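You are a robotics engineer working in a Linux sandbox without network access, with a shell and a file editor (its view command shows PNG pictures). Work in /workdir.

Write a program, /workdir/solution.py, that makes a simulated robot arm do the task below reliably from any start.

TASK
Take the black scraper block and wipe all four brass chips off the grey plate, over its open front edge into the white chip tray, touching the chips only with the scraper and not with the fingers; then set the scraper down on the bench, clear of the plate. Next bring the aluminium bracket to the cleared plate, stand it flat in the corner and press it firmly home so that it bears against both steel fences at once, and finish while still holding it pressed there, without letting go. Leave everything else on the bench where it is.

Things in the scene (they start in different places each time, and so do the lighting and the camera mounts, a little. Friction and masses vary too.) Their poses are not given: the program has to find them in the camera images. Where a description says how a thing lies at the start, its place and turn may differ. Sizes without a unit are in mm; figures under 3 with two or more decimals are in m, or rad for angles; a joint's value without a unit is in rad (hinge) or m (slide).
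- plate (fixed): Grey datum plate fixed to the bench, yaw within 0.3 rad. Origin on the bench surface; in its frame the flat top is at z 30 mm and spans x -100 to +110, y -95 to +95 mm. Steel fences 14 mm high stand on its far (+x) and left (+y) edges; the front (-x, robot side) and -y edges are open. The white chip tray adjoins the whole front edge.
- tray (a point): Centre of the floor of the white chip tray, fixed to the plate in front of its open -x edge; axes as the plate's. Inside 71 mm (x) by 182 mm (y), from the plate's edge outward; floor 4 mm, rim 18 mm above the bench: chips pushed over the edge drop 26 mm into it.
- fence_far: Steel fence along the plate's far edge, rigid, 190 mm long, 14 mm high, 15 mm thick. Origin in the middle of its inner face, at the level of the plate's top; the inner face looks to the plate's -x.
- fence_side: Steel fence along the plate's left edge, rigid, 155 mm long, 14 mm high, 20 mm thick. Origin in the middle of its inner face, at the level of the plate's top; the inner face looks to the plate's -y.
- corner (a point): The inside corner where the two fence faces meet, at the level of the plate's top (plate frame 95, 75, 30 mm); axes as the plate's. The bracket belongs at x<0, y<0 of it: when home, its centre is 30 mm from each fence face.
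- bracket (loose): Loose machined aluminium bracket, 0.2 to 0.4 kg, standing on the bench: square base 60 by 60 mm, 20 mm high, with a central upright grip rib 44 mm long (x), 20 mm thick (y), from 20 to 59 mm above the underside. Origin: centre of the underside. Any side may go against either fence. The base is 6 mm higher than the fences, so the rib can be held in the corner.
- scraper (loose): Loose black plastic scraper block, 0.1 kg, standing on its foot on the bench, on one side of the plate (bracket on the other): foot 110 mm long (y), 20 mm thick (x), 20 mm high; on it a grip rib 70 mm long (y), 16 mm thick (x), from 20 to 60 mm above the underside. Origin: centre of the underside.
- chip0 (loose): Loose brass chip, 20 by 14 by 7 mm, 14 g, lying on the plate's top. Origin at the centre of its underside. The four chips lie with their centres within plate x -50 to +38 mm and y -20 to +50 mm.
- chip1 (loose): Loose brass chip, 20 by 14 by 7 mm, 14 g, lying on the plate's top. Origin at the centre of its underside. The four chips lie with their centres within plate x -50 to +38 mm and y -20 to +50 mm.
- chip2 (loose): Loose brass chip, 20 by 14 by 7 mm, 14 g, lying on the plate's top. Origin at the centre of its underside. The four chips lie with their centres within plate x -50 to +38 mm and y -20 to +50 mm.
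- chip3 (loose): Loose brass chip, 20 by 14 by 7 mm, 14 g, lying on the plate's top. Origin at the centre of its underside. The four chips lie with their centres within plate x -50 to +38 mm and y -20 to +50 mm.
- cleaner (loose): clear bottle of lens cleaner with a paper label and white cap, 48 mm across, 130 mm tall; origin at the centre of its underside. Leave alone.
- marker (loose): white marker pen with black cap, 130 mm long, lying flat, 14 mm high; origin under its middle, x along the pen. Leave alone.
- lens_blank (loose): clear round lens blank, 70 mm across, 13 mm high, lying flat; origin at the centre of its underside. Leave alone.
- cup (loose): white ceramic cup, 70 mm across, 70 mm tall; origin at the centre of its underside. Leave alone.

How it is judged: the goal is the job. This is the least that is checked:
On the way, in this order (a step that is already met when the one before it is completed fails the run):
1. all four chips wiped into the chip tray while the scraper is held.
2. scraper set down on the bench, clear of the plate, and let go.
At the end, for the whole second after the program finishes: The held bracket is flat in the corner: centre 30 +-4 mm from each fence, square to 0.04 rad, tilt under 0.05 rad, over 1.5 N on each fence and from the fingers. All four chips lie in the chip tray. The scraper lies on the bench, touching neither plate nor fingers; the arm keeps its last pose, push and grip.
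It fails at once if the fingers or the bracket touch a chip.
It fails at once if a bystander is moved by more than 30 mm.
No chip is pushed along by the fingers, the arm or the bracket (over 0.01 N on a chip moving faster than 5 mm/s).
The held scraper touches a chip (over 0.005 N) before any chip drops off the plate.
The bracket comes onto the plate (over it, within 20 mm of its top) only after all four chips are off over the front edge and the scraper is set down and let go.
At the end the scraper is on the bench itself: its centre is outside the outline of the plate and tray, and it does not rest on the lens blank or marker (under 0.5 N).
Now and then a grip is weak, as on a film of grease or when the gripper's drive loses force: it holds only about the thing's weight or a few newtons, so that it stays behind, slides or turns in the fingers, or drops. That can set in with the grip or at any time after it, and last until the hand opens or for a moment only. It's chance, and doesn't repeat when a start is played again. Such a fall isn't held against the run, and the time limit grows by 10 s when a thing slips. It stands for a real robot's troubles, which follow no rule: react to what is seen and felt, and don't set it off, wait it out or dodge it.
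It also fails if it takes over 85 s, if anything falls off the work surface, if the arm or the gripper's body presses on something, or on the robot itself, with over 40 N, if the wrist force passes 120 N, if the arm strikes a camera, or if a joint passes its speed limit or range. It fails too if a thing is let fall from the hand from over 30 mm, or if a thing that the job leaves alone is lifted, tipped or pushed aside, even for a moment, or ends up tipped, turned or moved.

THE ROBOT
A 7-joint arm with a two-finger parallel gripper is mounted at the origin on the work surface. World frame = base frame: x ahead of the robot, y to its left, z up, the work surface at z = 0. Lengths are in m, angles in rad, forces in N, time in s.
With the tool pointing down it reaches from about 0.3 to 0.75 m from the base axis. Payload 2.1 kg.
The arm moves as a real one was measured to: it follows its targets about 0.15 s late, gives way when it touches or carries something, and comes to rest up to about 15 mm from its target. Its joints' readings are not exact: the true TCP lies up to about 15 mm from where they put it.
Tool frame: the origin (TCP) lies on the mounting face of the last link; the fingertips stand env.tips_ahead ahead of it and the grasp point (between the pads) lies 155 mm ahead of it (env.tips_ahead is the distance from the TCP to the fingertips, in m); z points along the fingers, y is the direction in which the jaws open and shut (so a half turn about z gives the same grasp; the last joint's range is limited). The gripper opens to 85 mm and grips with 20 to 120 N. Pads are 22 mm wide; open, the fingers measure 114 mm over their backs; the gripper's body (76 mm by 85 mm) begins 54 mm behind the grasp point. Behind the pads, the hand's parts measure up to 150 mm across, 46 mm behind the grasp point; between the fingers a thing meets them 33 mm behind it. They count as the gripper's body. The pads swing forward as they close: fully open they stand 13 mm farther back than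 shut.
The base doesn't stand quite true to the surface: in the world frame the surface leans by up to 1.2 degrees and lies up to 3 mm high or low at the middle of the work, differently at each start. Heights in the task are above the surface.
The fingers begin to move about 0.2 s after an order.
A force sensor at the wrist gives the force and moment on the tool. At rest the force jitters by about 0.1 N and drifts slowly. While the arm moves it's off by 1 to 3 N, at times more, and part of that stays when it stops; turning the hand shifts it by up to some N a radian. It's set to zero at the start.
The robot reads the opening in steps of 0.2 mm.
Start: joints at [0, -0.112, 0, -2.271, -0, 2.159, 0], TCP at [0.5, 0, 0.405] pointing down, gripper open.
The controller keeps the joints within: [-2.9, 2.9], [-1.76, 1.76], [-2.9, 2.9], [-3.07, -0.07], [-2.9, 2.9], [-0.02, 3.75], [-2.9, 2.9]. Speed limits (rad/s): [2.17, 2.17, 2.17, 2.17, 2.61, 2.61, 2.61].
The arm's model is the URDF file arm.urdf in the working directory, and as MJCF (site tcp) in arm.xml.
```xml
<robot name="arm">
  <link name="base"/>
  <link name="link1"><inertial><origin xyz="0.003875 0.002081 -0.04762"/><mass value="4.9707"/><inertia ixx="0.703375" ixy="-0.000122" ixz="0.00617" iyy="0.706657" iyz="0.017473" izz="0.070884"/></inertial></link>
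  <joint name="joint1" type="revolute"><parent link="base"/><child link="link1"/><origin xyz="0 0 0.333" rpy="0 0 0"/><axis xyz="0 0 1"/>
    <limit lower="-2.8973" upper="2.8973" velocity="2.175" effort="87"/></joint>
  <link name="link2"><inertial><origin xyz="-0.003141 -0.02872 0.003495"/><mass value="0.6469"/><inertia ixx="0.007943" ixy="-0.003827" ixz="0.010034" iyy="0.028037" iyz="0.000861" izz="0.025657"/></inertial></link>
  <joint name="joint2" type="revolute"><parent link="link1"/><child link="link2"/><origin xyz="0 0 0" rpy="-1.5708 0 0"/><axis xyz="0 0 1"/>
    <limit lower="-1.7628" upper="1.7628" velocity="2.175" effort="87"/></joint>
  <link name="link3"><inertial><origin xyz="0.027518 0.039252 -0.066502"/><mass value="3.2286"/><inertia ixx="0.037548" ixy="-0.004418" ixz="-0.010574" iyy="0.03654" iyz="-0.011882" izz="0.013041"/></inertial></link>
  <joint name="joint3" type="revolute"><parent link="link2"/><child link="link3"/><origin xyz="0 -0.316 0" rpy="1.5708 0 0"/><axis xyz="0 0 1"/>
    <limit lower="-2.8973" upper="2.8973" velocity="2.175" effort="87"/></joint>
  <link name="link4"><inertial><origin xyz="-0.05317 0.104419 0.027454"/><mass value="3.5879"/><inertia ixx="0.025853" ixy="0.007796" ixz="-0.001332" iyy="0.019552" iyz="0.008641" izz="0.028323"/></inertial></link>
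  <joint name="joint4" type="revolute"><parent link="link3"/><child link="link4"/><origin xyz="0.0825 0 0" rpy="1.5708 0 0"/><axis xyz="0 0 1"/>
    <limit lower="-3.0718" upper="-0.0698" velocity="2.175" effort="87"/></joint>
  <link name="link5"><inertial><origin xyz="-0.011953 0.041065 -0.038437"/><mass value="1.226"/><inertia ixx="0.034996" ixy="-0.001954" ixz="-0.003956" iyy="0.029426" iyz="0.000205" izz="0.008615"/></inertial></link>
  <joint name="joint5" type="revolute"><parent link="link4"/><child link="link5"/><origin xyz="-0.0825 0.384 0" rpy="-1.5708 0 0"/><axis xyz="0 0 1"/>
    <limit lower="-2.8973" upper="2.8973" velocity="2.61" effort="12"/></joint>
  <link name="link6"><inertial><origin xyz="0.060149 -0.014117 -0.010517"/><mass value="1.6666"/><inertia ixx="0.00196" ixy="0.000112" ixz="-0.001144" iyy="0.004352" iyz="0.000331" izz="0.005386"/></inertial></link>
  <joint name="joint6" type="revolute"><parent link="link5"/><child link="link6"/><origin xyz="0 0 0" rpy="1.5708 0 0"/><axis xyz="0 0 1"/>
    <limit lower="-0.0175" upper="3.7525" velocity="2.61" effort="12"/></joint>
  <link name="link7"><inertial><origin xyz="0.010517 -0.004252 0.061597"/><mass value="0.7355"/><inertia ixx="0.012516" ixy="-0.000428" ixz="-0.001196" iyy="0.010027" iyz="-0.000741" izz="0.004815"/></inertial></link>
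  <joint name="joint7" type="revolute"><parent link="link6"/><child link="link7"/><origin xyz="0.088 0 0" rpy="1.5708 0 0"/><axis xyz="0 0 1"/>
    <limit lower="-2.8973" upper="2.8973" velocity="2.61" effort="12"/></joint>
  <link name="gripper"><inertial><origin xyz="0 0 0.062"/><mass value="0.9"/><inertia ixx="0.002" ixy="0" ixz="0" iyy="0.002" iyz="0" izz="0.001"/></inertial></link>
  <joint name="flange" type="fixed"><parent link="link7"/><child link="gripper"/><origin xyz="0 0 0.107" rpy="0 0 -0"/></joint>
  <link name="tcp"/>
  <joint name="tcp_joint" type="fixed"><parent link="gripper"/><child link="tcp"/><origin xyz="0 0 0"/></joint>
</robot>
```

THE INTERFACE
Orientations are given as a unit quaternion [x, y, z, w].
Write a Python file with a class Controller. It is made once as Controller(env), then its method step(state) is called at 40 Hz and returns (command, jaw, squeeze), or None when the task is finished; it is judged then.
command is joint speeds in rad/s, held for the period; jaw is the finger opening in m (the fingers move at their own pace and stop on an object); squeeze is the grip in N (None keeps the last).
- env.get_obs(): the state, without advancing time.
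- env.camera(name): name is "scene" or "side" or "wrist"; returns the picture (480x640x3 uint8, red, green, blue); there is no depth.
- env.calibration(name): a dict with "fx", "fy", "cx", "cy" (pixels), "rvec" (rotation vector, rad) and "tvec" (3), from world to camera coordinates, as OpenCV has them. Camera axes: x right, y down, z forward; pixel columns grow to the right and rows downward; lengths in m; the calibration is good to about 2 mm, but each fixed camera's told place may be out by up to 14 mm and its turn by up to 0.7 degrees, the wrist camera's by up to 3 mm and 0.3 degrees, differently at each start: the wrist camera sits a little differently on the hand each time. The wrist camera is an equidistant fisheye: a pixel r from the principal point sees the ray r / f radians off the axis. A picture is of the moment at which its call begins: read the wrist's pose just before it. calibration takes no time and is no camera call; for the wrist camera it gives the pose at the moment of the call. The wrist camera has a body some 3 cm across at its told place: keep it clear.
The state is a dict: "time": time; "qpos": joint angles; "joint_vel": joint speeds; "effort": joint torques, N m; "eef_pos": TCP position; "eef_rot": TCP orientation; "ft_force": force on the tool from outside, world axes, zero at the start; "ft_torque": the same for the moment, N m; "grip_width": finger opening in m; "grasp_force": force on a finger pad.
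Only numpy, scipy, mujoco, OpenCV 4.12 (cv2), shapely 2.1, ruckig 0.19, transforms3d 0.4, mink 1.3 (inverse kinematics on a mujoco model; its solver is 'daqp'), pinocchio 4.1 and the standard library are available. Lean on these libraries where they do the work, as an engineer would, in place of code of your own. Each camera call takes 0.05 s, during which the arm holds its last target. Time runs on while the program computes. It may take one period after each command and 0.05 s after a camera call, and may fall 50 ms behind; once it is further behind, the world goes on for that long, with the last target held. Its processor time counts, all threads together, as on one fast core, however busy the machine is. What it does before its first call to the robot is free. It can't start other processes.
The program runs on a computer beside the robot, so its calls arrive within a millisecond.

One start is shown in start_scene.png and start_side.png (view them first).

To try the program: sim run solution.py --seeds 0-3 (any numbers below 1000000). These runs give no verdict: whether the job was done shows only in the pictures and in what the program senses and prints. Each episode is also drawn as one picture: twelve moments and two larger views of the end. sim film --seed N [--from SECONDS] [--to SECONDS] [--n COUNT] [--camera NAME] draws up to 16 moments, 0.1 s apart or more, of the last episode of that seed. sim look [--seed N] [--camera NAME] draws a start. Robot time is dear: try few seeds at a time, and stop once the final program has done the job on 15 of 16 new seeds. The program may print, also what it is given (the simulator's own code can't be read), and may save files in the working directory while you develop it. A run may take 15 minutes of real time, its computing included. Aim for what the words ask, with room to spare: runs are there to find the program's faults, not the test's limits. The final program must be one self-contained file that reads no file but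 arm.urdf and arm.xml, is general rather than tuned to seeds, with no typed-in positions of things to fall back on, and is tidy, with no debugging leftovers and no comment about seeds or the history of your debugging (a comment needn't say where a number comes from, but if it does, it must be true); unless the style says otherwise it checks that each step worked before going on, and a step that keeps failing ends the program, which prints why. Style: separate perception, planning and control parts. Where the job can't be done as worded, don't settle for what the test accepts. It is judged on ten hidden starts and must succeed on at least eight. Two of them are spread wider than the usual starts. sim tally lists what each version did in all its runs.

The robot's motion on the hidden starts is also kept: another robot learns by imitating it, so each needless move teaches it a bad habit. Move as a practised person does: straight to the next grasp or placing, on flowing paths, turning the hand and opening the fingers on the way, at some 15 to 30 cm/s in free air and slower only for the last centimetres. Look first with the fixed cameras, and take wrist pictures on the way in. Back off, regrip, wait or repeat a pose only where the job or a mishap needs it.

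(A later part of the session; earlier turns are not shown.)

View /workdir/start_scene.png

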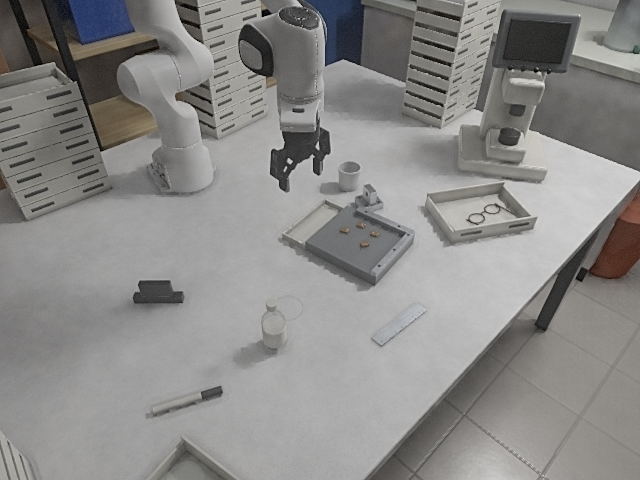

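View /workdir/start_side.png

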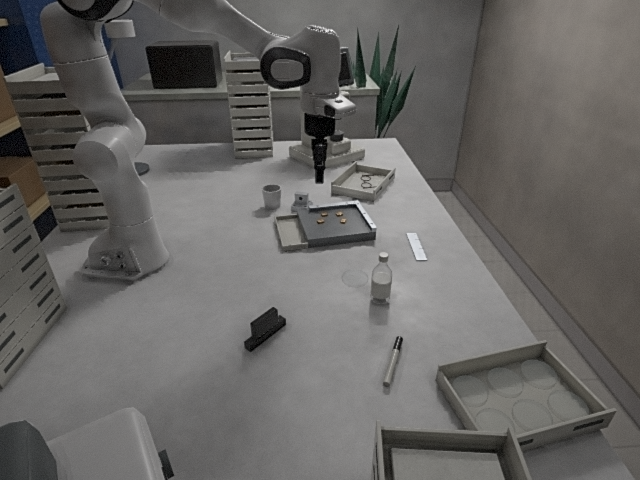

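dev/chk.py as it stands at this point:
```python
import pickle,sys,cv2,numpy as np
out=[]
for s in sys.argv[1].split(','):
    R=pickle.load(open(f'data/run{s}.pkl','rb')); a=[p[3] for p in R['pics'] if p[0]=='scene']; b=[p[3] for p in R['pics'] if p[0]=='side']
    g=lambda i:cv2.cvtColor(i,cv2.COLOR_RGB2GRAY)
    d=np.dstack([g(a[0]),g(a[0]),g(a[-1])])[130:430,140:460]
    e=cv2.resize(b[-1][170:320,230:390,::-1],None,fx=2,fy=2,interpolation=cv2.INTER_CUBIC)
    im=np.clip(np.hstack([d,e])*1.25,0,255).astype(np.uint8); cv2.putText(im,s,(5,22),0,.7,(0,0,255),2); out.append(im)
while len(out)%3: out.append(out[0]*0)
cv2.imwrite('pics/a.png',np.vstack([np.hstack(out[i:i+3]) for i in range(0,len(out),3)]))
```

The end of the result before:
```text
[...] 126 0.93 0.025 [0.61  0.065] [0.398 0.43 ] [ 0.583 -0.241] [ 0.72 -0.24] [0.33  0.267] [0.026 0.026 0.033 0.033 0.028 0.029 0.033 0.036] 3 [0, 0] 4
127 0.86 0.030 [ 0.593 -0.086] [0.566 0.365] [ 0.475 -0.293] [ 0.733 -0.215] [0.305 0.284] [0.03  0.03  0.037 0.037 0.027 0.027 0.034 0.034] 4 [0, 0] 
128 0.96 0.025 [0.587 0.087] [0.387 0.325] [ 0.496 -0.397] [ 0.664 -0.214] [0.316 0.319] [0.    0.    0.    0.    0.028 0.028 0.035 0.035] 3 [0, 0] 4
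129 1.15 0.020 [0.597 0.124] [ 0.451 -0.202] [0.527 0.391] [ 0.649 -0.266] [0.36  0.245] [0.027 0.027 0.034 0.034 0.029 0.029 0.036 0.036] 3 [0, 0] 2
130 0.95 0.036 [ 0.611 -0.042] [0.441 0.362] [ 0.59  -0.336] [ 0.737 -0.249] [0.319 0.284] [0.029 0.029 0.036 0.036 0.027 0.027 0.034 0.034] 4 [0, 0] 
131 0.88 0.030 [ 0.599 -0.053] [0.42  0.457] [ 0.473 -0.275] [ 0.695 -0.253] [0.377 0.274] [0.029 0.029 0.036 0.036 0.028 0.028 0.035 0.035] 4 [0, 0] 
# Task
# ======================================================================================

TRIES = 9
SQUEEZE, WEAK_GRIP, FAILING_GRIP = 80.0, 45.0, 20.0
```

```bash
cd /workdir; cat > dev/fin.sh <<'E'
cd /workdir; sim run solution.py --seeds $1 | tee data/f.txt | sed 's/peaks.*limit)://'
python - <<'P'
import re,cv2,numpy as np
fs=re.findall(r'picture: (\S+)',open('data/f.txt').read()); out=[]
for f in fs:
    im=cv2.imread(f); a=cv2.resize(im[0:225,0:300],(450,338)); b=cv2.resize(im[450:675,900:1200],(450,338))
    r=np.hstack([a,b,cv2.resize(im[675:],(900,338))]); cv2.putText(r,f.split('_')[-1],(200,30),0,.9,(0,0,255),2); out.append(r)
cv2.imwrite('pics/a.png',np.vstack(out))
P
E
bash dev/fin.sh 200-203
```

View /workdir/pics/a.png

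```text
seed 200: ran (18.82 s, 0.84 s of it while the program computed)
   {'wrist_N': 19.1, 'joint_speed': 0.4}
seed 201: ran (20.02 s, 0.69 s of it while the program computed)
   {'wrist_N': 19.32, 'joint_speed': 0.39}
seed 202: ran (20.27 s, 1.02 s of it while the program computed)
   {'wrist_N': 17.89, 'joint_speed': 0.4}
seed 203: ran (18.51 s, 0.76 s of it while the program computed)
   {'wrist_N': 18.85, 'joint_speed': 0.74}
seed 200 drawn, picture: /workdir/pics/film_109_200.png
seed 201 drawn, picture: /workdir/pics/film_109_201.png
seed 202 drawn, picture: /workdir/pics/film_109_202.png
seed 203 drawn, picture: /workdir/pics/film_109_203.png
4 run
```

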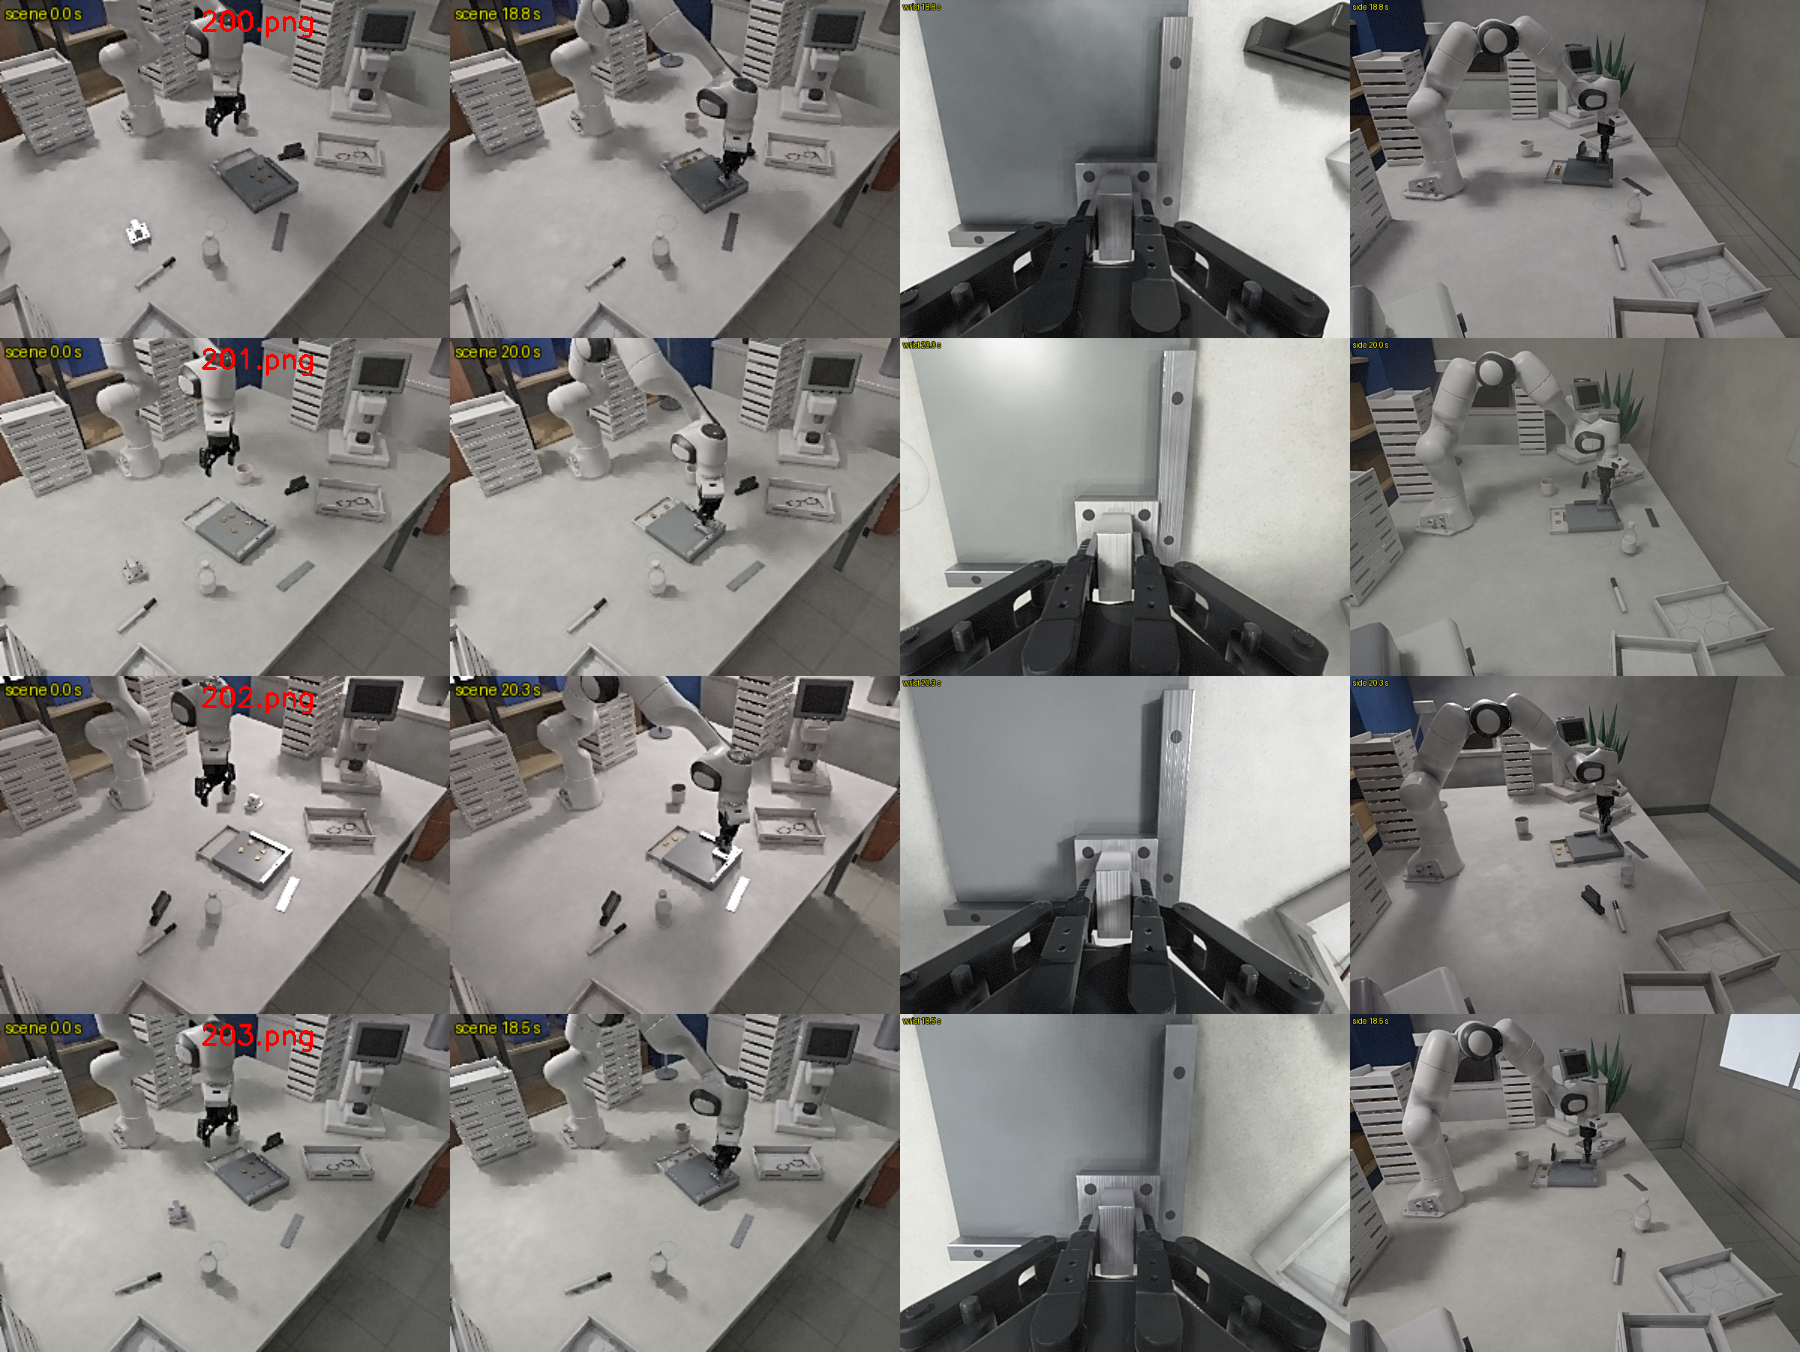

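```bash
cd /workdir; bash dev/fin.sh 204-209
```

View /workdir/pics/a.png

```text
seed 204: ran (19.66 s, 0.78 s of it while the program computed)
   {'wrist_N': 19.32, 'joint_speed': 0.7}
seed 205: ran (21.72 s, 0.74 s of it while the program computed)
   {'wrist_N': 19.22, 'joint_speed': 0.43}
seed 206: ran (17.89 s, 0.79 s of it while the program computed)
   {'wrist_N': 19.2, 'joint_speed': 0.5}
seed 207: ran (17.61 s, 0.86 s of it while the program computed)
   {'wrist_N': 19.7, 'joint_speed': 0.71}
seed 208: ran (21.43 s, 1.03 s of it while the program computed)
   {'wrist_N': 18.79, 'joint_speed': 0.49}
  printed:
    Trouble wiping the plate: the scraper slipped in the fingers.
seed 209: ran (22.04 s, 0.92 s of it while the program computed)
   {'wrist_N': 18.99, 'joint_speed': 0.56}
seed 204 drawn, picture: /workdir/pics/film_115_204.png
seed 205 drawn, picture: /workdir/pics/film_115_205.png
seed 206 drawn, picture: /workdir/pics/film_115_206.png
seed 207 drawn, picture: /workdir/pics/film_115_207.png
seed 208 drawn, picture: /workdir/pics/film_115_208.png
seed 209 drawn, picture: /workdir/pics/film_115_209.png
6 run
```

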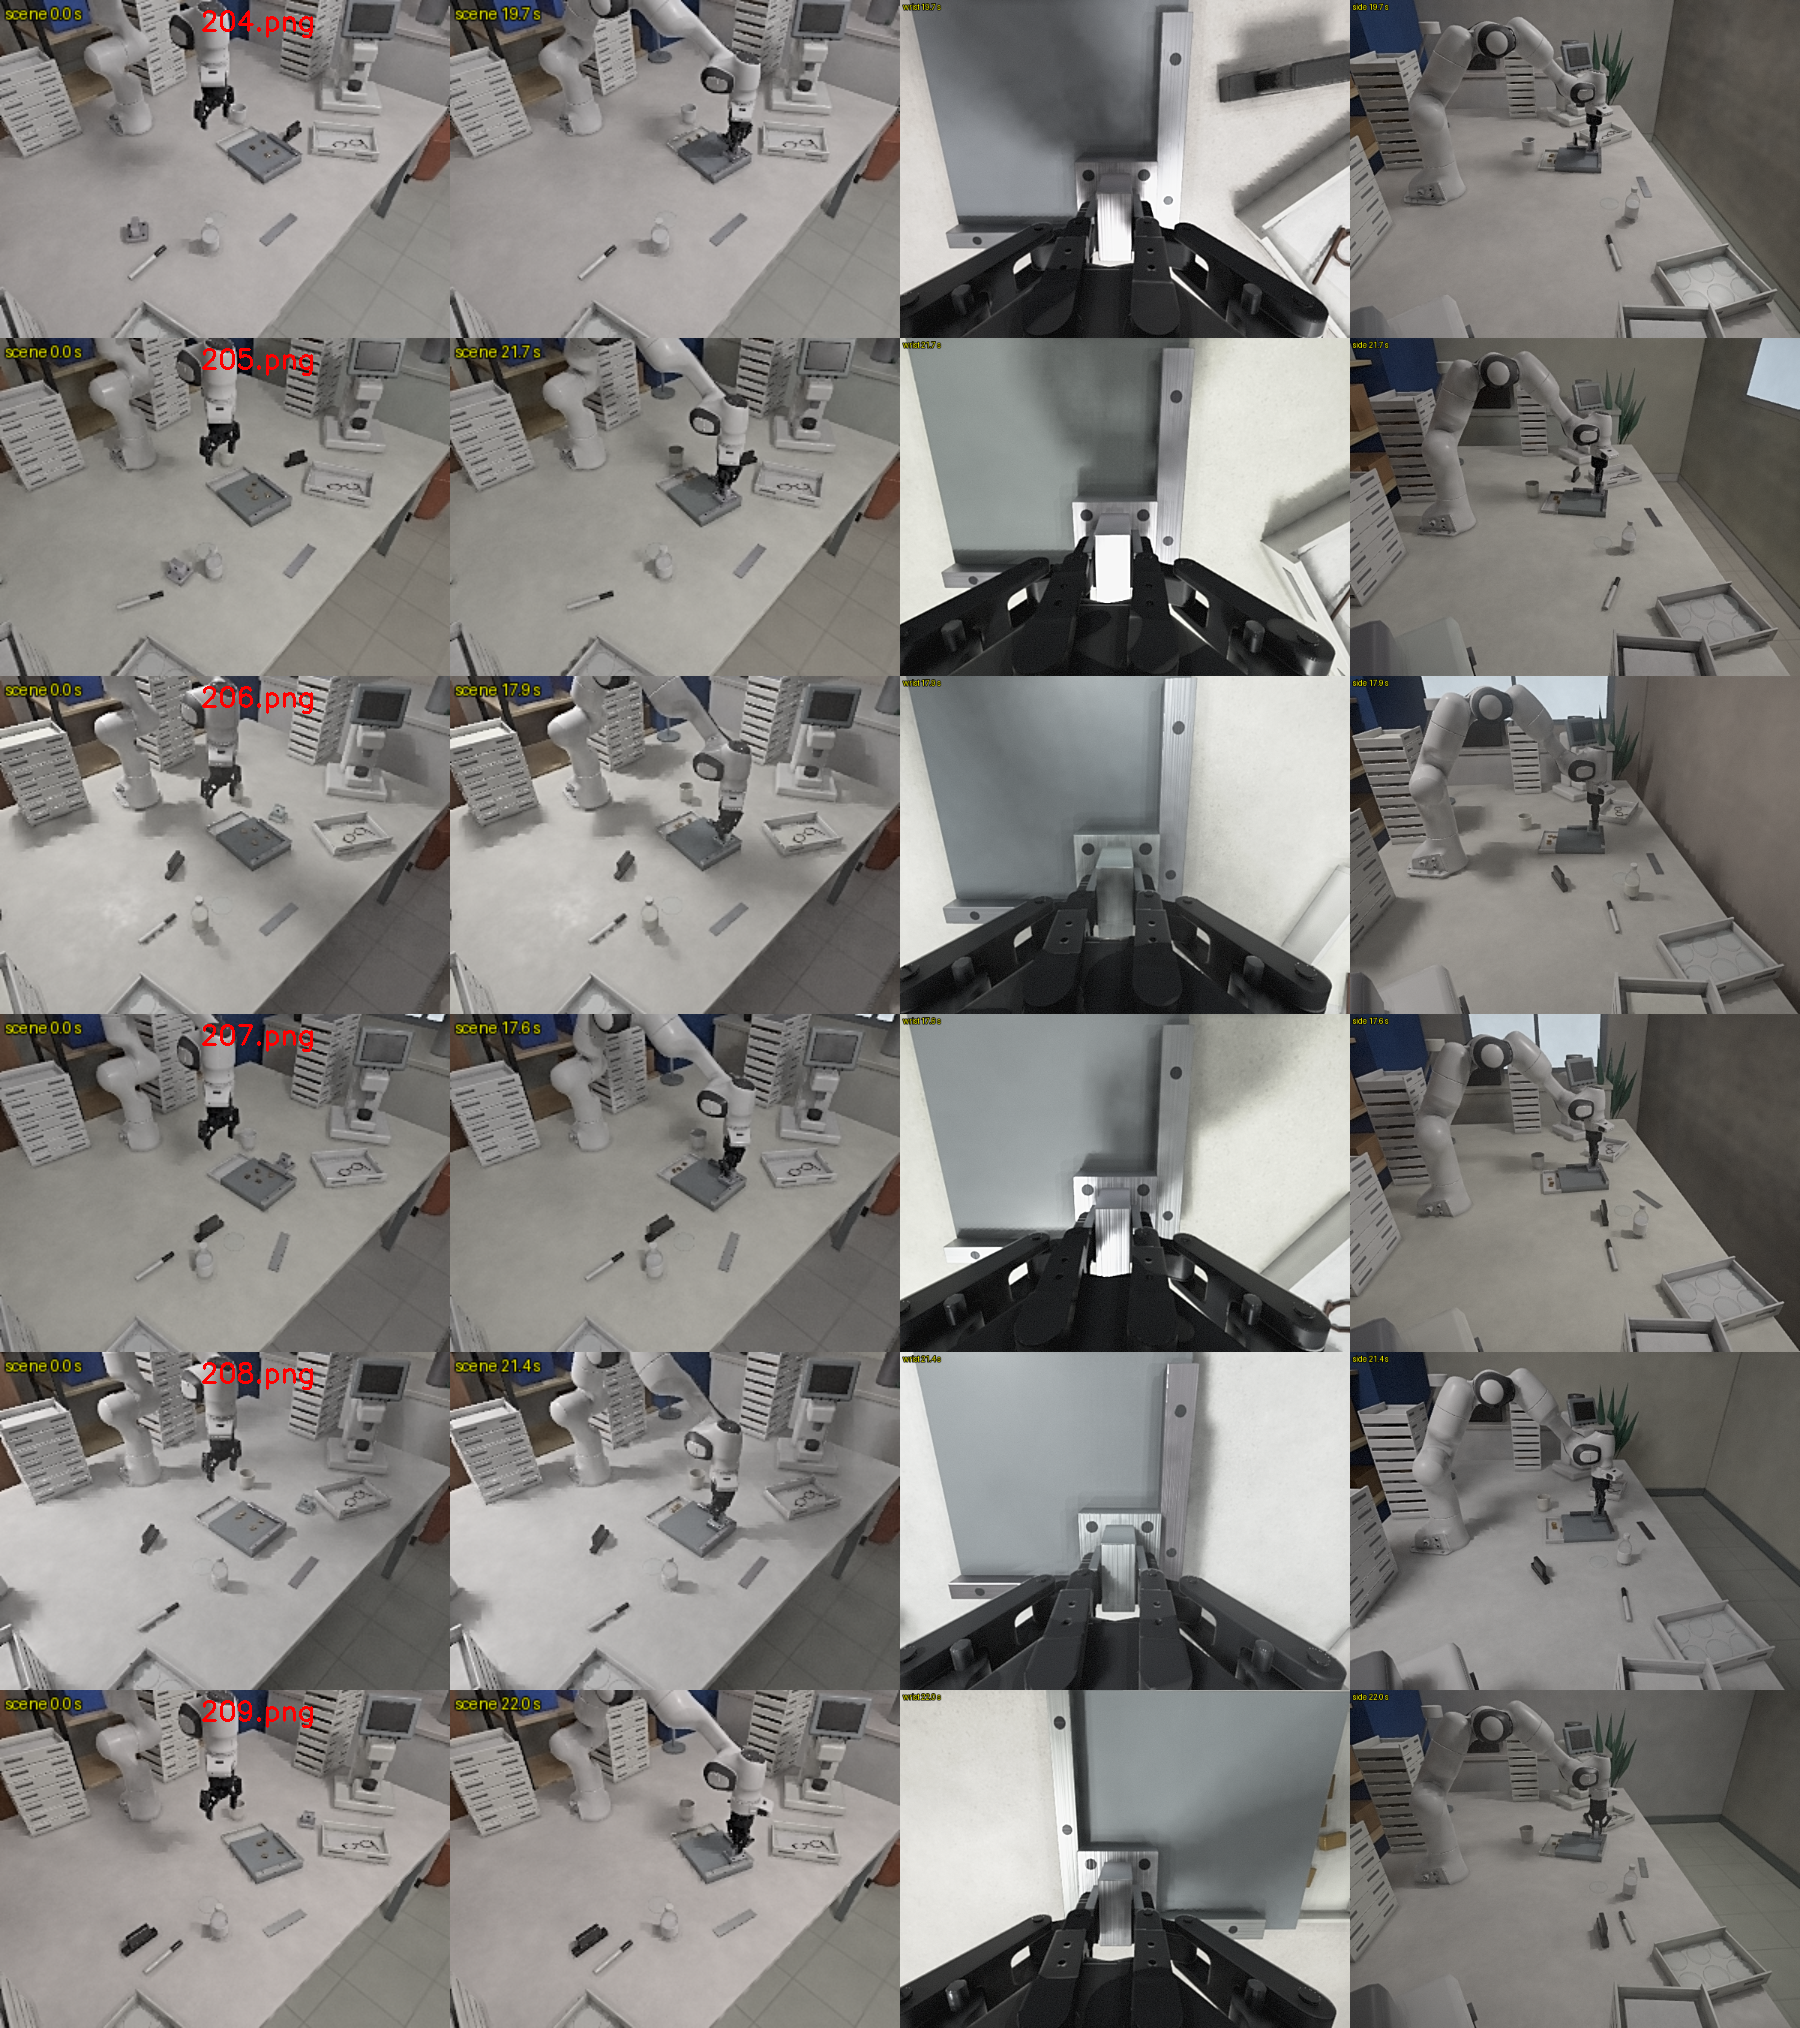

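```bash
cd /workdir; bash dev/fin.sh 210-215
```

View /workdir/pics/a.png

```text
seed 210: ran (19.67 s, 0.89 s of it while the program computed)
   {'wrist_N': 19.72, 'joint_speed': 0.49}
seed 211: ran (19.82 s, 0.82 s of it while the program computed)
   {'wrist_N': 19.18, 'joint_speed': 0.73}
seed 212: ran (22.42 s, 0.97 s of it while the program computed)
   {'wrist_N': 19.29, 'joint_speed': 0.38}
  printed:
    Trouble wiping the plate: the grip on the scraper gave way.
seed 213: ran (19.82 s, 0.88 s of it while the program computed)
   {'wrist_N': 18.29, 'joint_speed': 0.38}
seed 214: ran (20.27 s, 0.85 s of it while the program computed)
   {'wrist_N': 18.98, 'joint_speed': 0.72}
  printed:
    Trouble wiping the plate: the grip on the scraper gave way.
seed 215: ran (20.34 s, 0.82 s of it while the program computed)
   {'wrist_N': 18.33, 'joint_speed': 0.43}
seed 210 drawn, picture: /workdir/pics/film_121_210.png
seed 211 drawn, picture: /workdir/pics/film_121_211.png
seed 212 drawn, picture: /workdir/pics/film_121_212.png
seed 213 drawn, picture: /workdir/pics/film_121_213.png
seed 214 drawn, picture: /workdir/pics/film_121_214.png
seed 215 drawn, picture: /workdir/pics/film_121_215.png
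6 run
```

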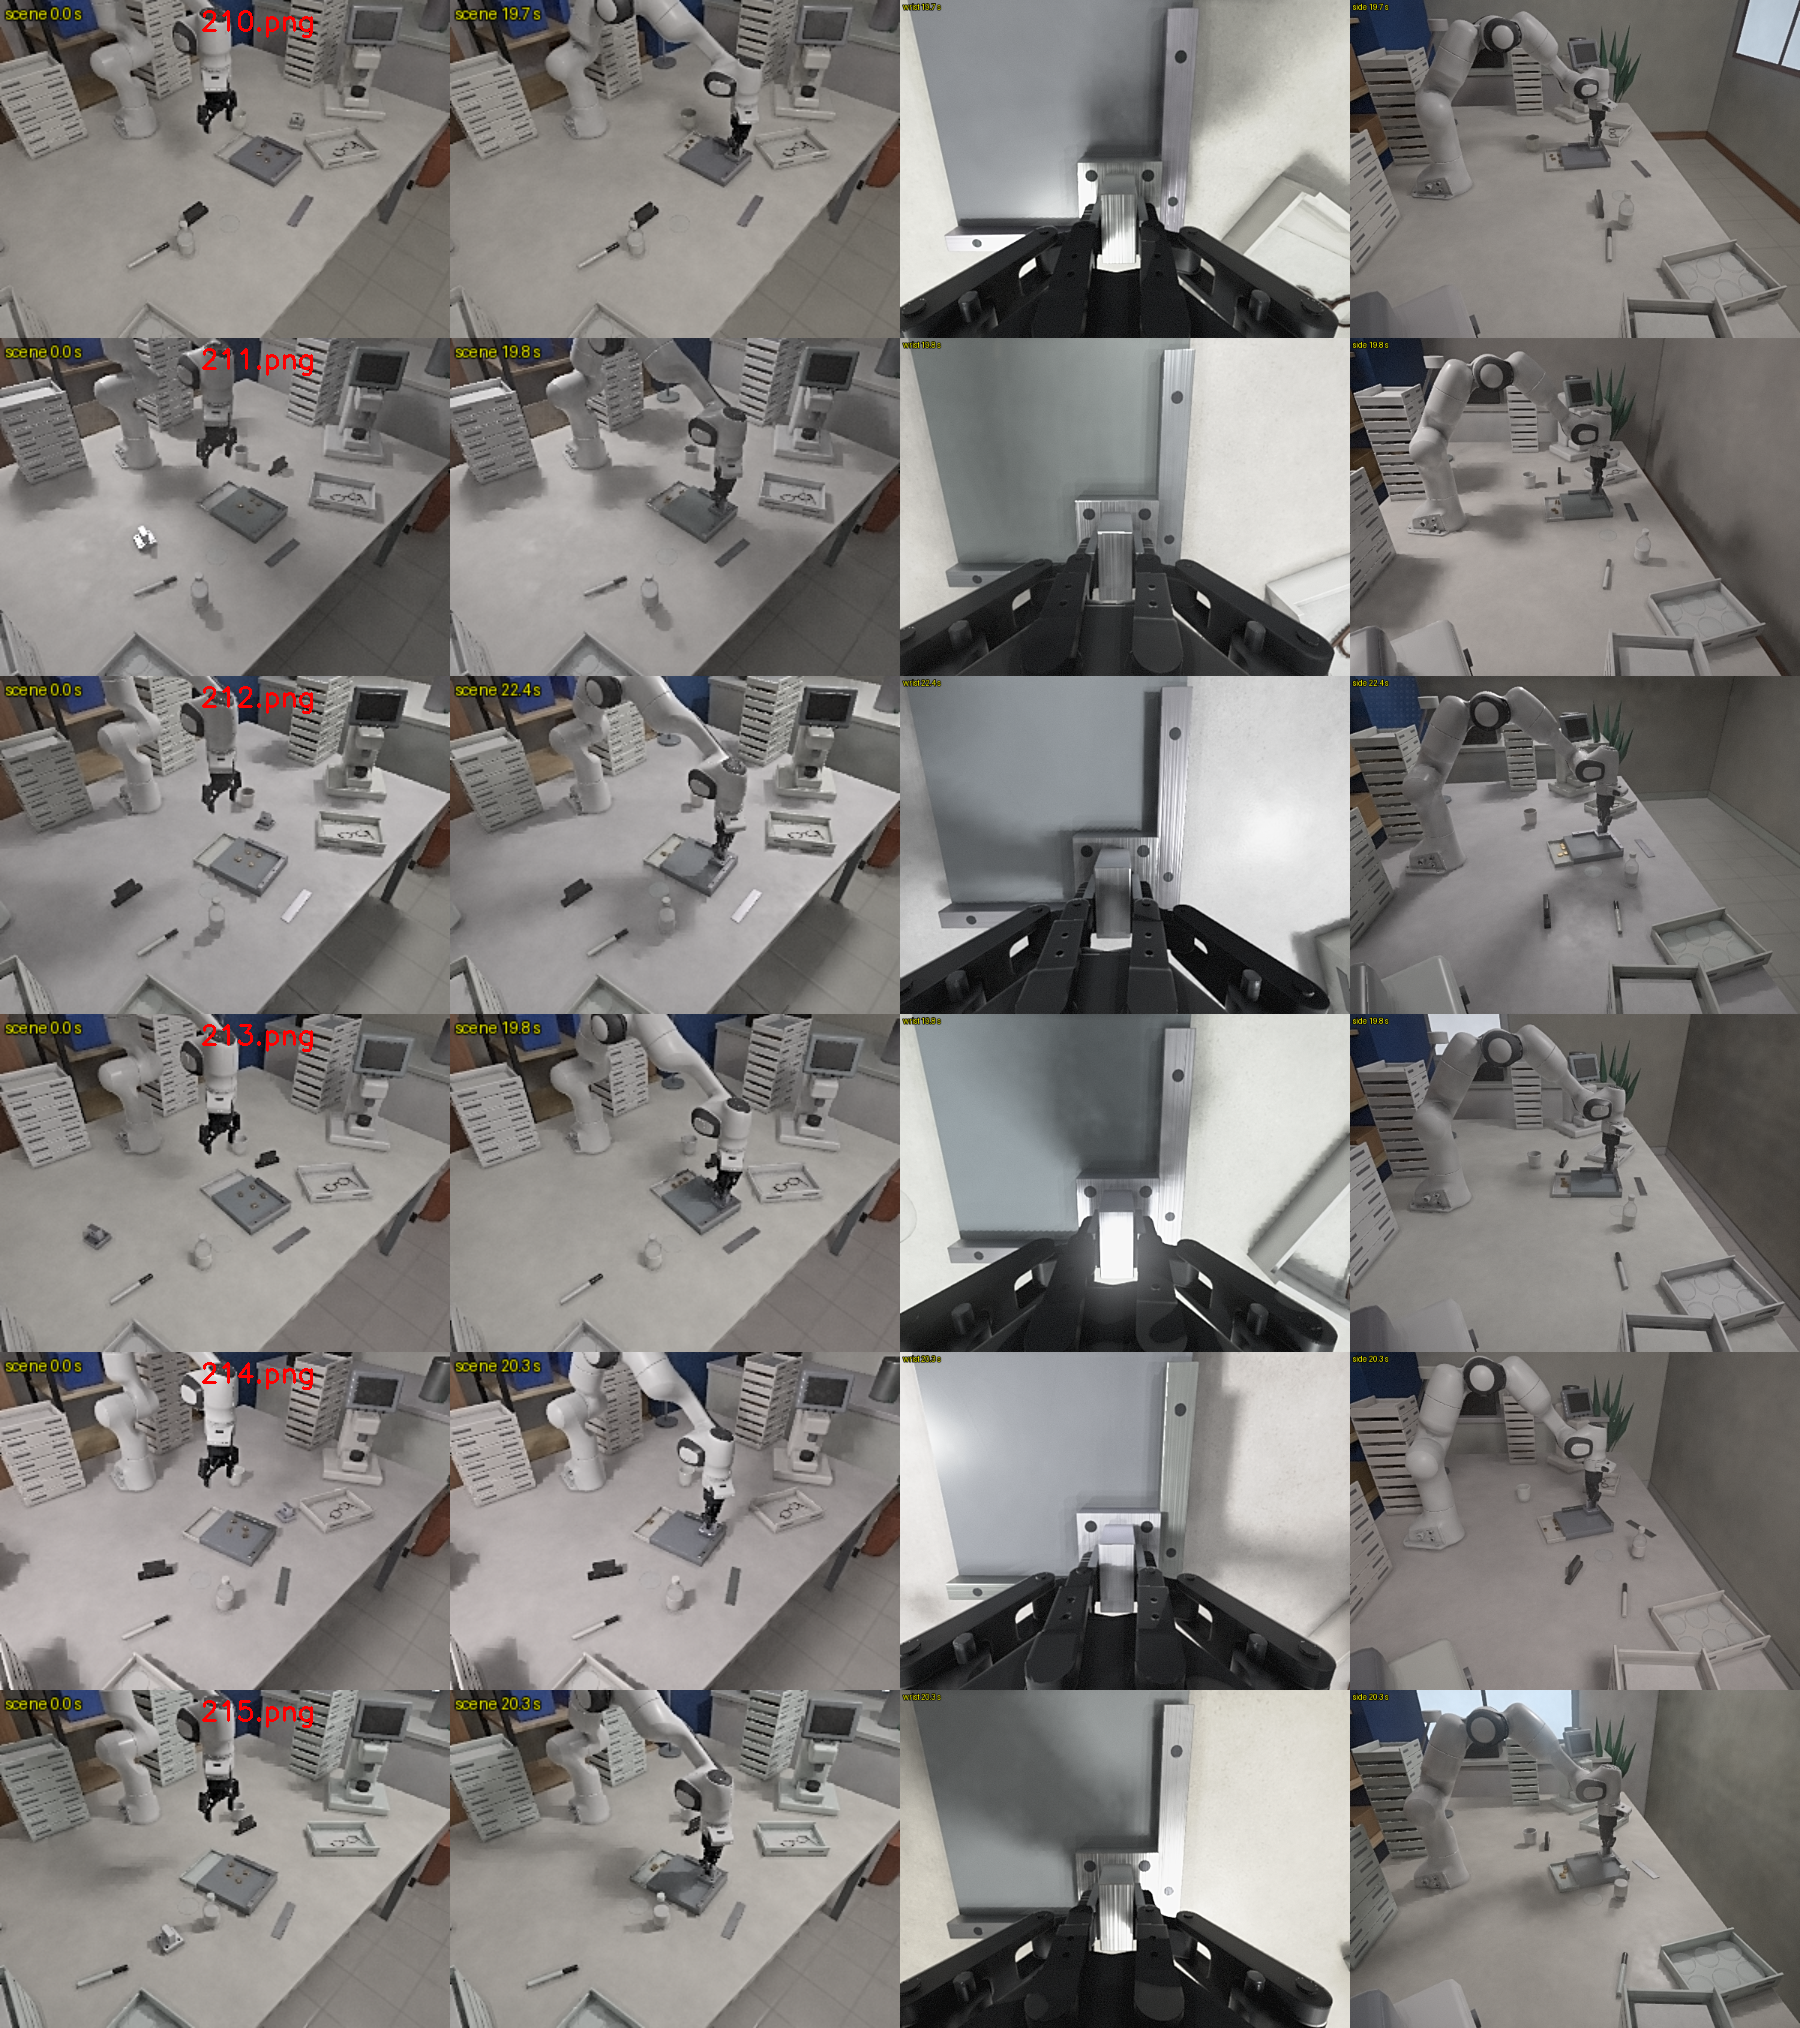

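```bash
cd /workdir; python - <<'E'
import cv2,glob,numpy as np
out=[]
for s in range(200,216):
    im=cv2.imread(glob.glob(f'pics/film_*_{s}.png')[-1])[675:,600:]
    sub=im[170:300,230:340].astype(float); w=cv2.blur((sub[...,2]-sub[...,0])/(sub[...,2]+20),(5,5)); y,x=np.unravel_index(w.argmax(),w.shape)
    c=cv2.resize(cv2.getRectSubPix(im,(90,70),(float(x+240),float(y+170))),None,fx=5,fy=5,interpolation=cv2.INTER_CUBIC)
    c=np.clip(c*(230/np.percentile(c,98)),0,255).astype(np.uint8); cv2.putText(c,str(s),(5,25),0,.8,(0,0,255),2); out.append(c)
cv2.imwrite('pics/a.png',np.vstack([np.hstack(out[i:i+4]) for i in range(0,16,4)]))
E
sim tally | cut -c1-220; grep -n '#' solution.py | grep -v '====' 
```

View /workdir/pics/a.png

```text
versions 1-12: 88 runs
version 13, dev/runi.py: 3 runs, on seeds 2,4,8; peak wrist force 13 N, highest fall 99 mm, largest shift of a thing to be left alone 12 mm
version 14, dev/runi.py: 3 runs, on seeds 4,6,8; peak wrist force 122 N, highest fall 60 mm, largest shift of a thing to be left alone 0 mm
version 15, dev/runi.py: 2 runs, on seeds 4,8; peak wrist force 19 N, highest fall 52 mm, largest shift of a thing to be left alone 0 mm
version 16, dev/runi.py: 1 runs, on seeds 9; peak wrist force 19 N, highest fall 45 mm, largest shift of a thing to be left alone 0 mm
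version 17, dev/runi.py: 2 runs, on seeds 0,13; peak wrist force 19 N, highest fall 54 mm, largest shift of a thing to be left alone 0 mm
version 18, dev/runi.py: 1 runs, on seeds 1; peak wrist force 22 N, highest fall 8 mm, largest shift of a thing to be left alone 0 mm
version 19, dev/runi.py: 1 runs, on seeds 5; peak wrist force 20 N, highest fall 8 mm, largest shift of a thing to be left alone 0 mm
version 20, dev/runi.py: 1 runs, on seeds 2; peak wrist force 9 N, highest fall 23 mm, largest shift of a thing to be left alone 0 mm
version 21, dev/runi.py: 1 runs, on seeds 2; peak wrist force 9 N, highest fall 23 mm, largest shift of a thing to be left alone 0 mm
version 22, dev/runi.py: 1 runs, on seeds 2; peak wrist force 20 N, highest fall 29 mm, largest shift of a thing to be left alone 0 mm
version 23, dev/runi.py: 1 runs, on seeds 12; peak wrist force 19 N, highest fall 9 mm, largest shift of a thing to be left alone 0 mm
version 24, solution.py as it stands: 16 runs, on seeds 200-215; peak wrist force 20 N, highest fall 10 mm, largest shift of a thing to be left alone 0 mm
35:# Geometry
97:# Perception
191:# The scraper shows a little smaller than its nominal size.
646:    if frame is not None and support < 0.8:  # the fit may have caught on the thing's shadow
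696:# Planning
903:# Control
1053:        if self.pausing:  # the target is about to stand for two periods: centre it in that gap
1098:        self.rate = min(1.0, self.rate * (0.6 + 0.4 / max(load, 0.85)))  # slow down for fast joints
1115:# Task
1166:    # ---- the three steps ----
1175:        length = x - (PLATE_FRONT + SCRAPER_HALF[0] - 0.003)  # the foot ends just over the edge
1251:    # ---- taking and placing ----
1417:    # ---- mishaps ----
1514:    # ---- moving ----
```

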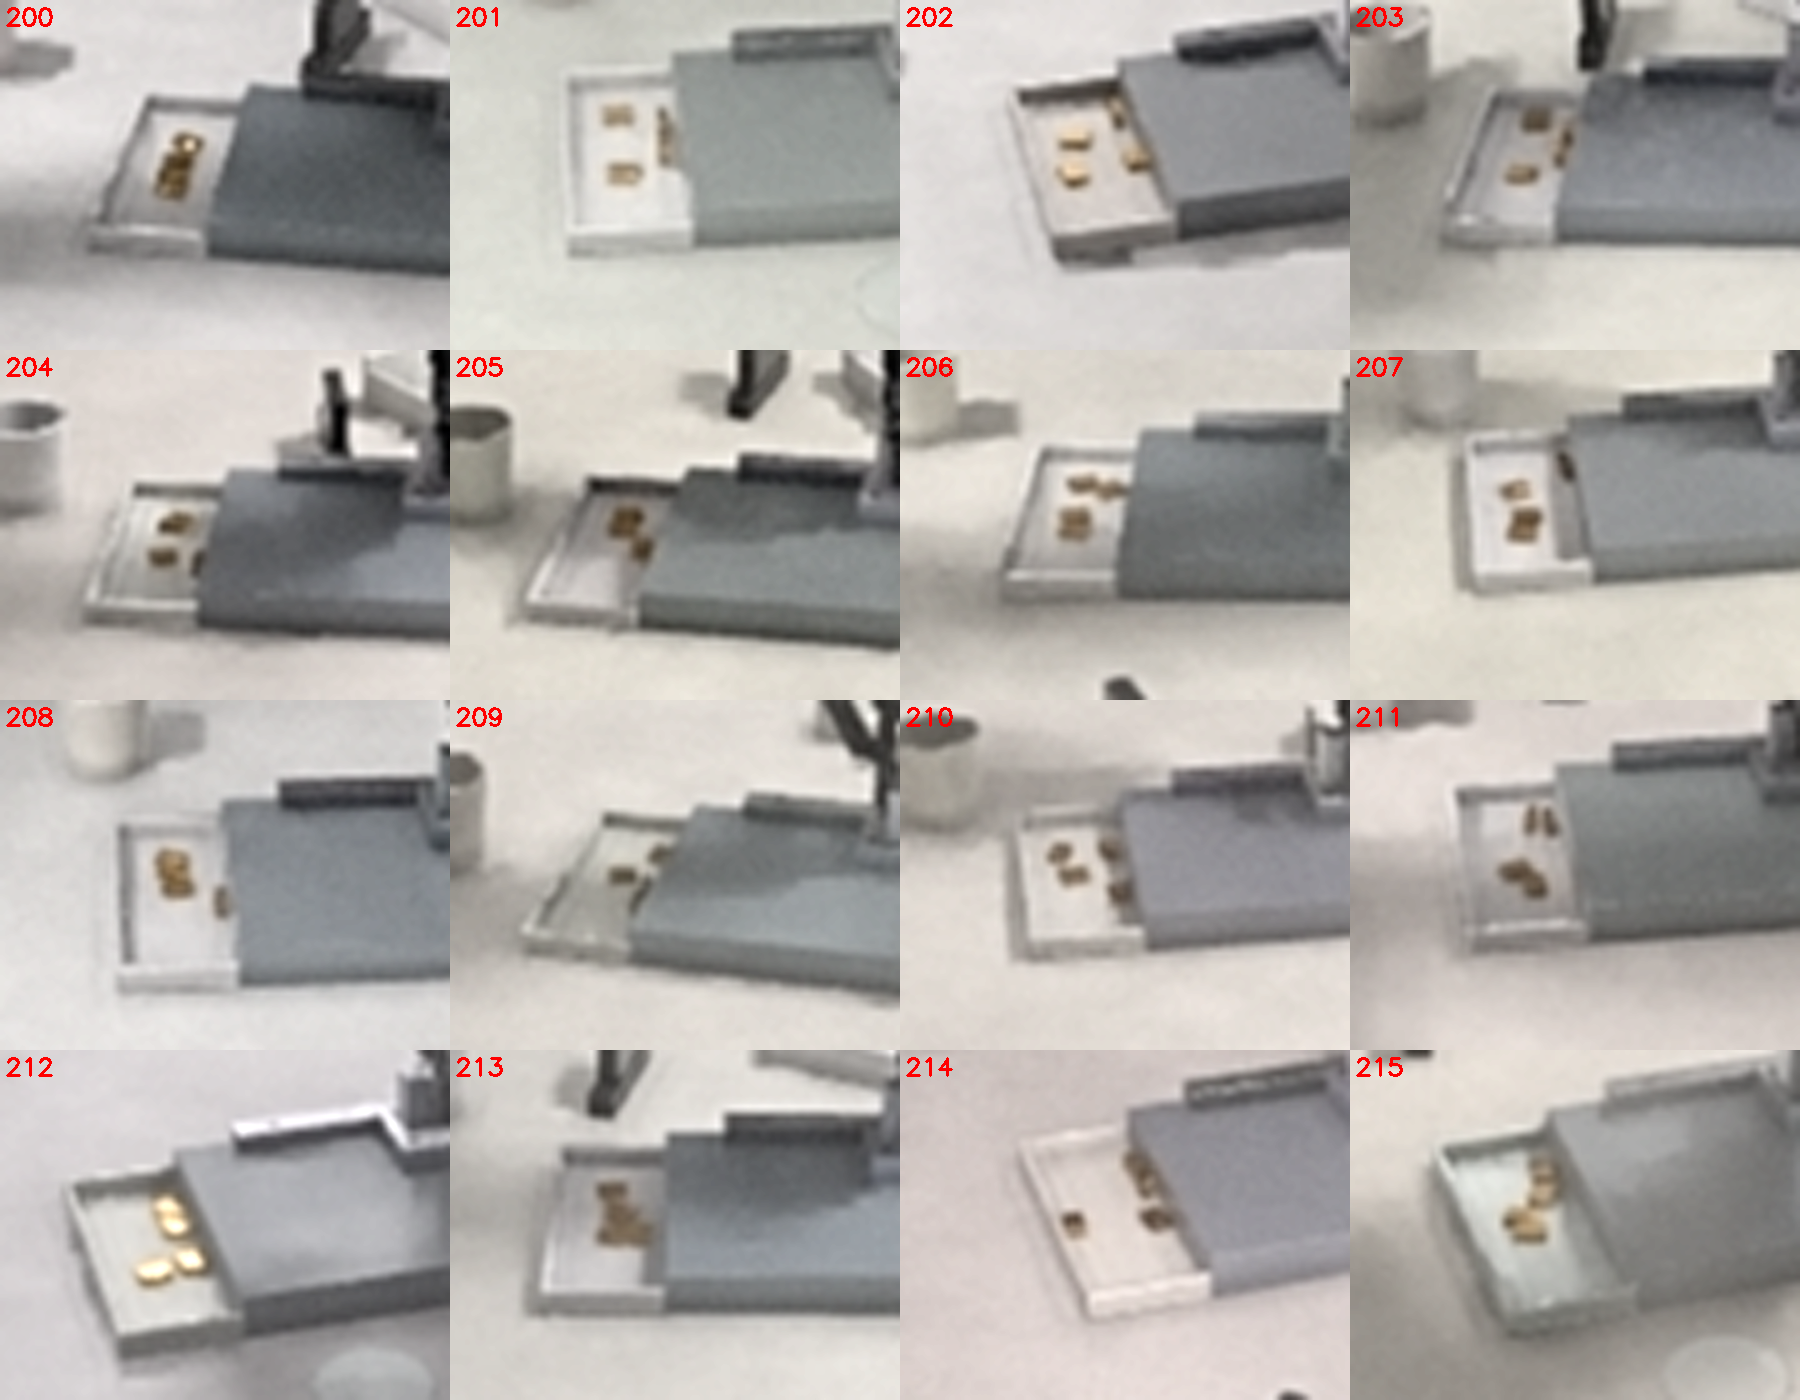

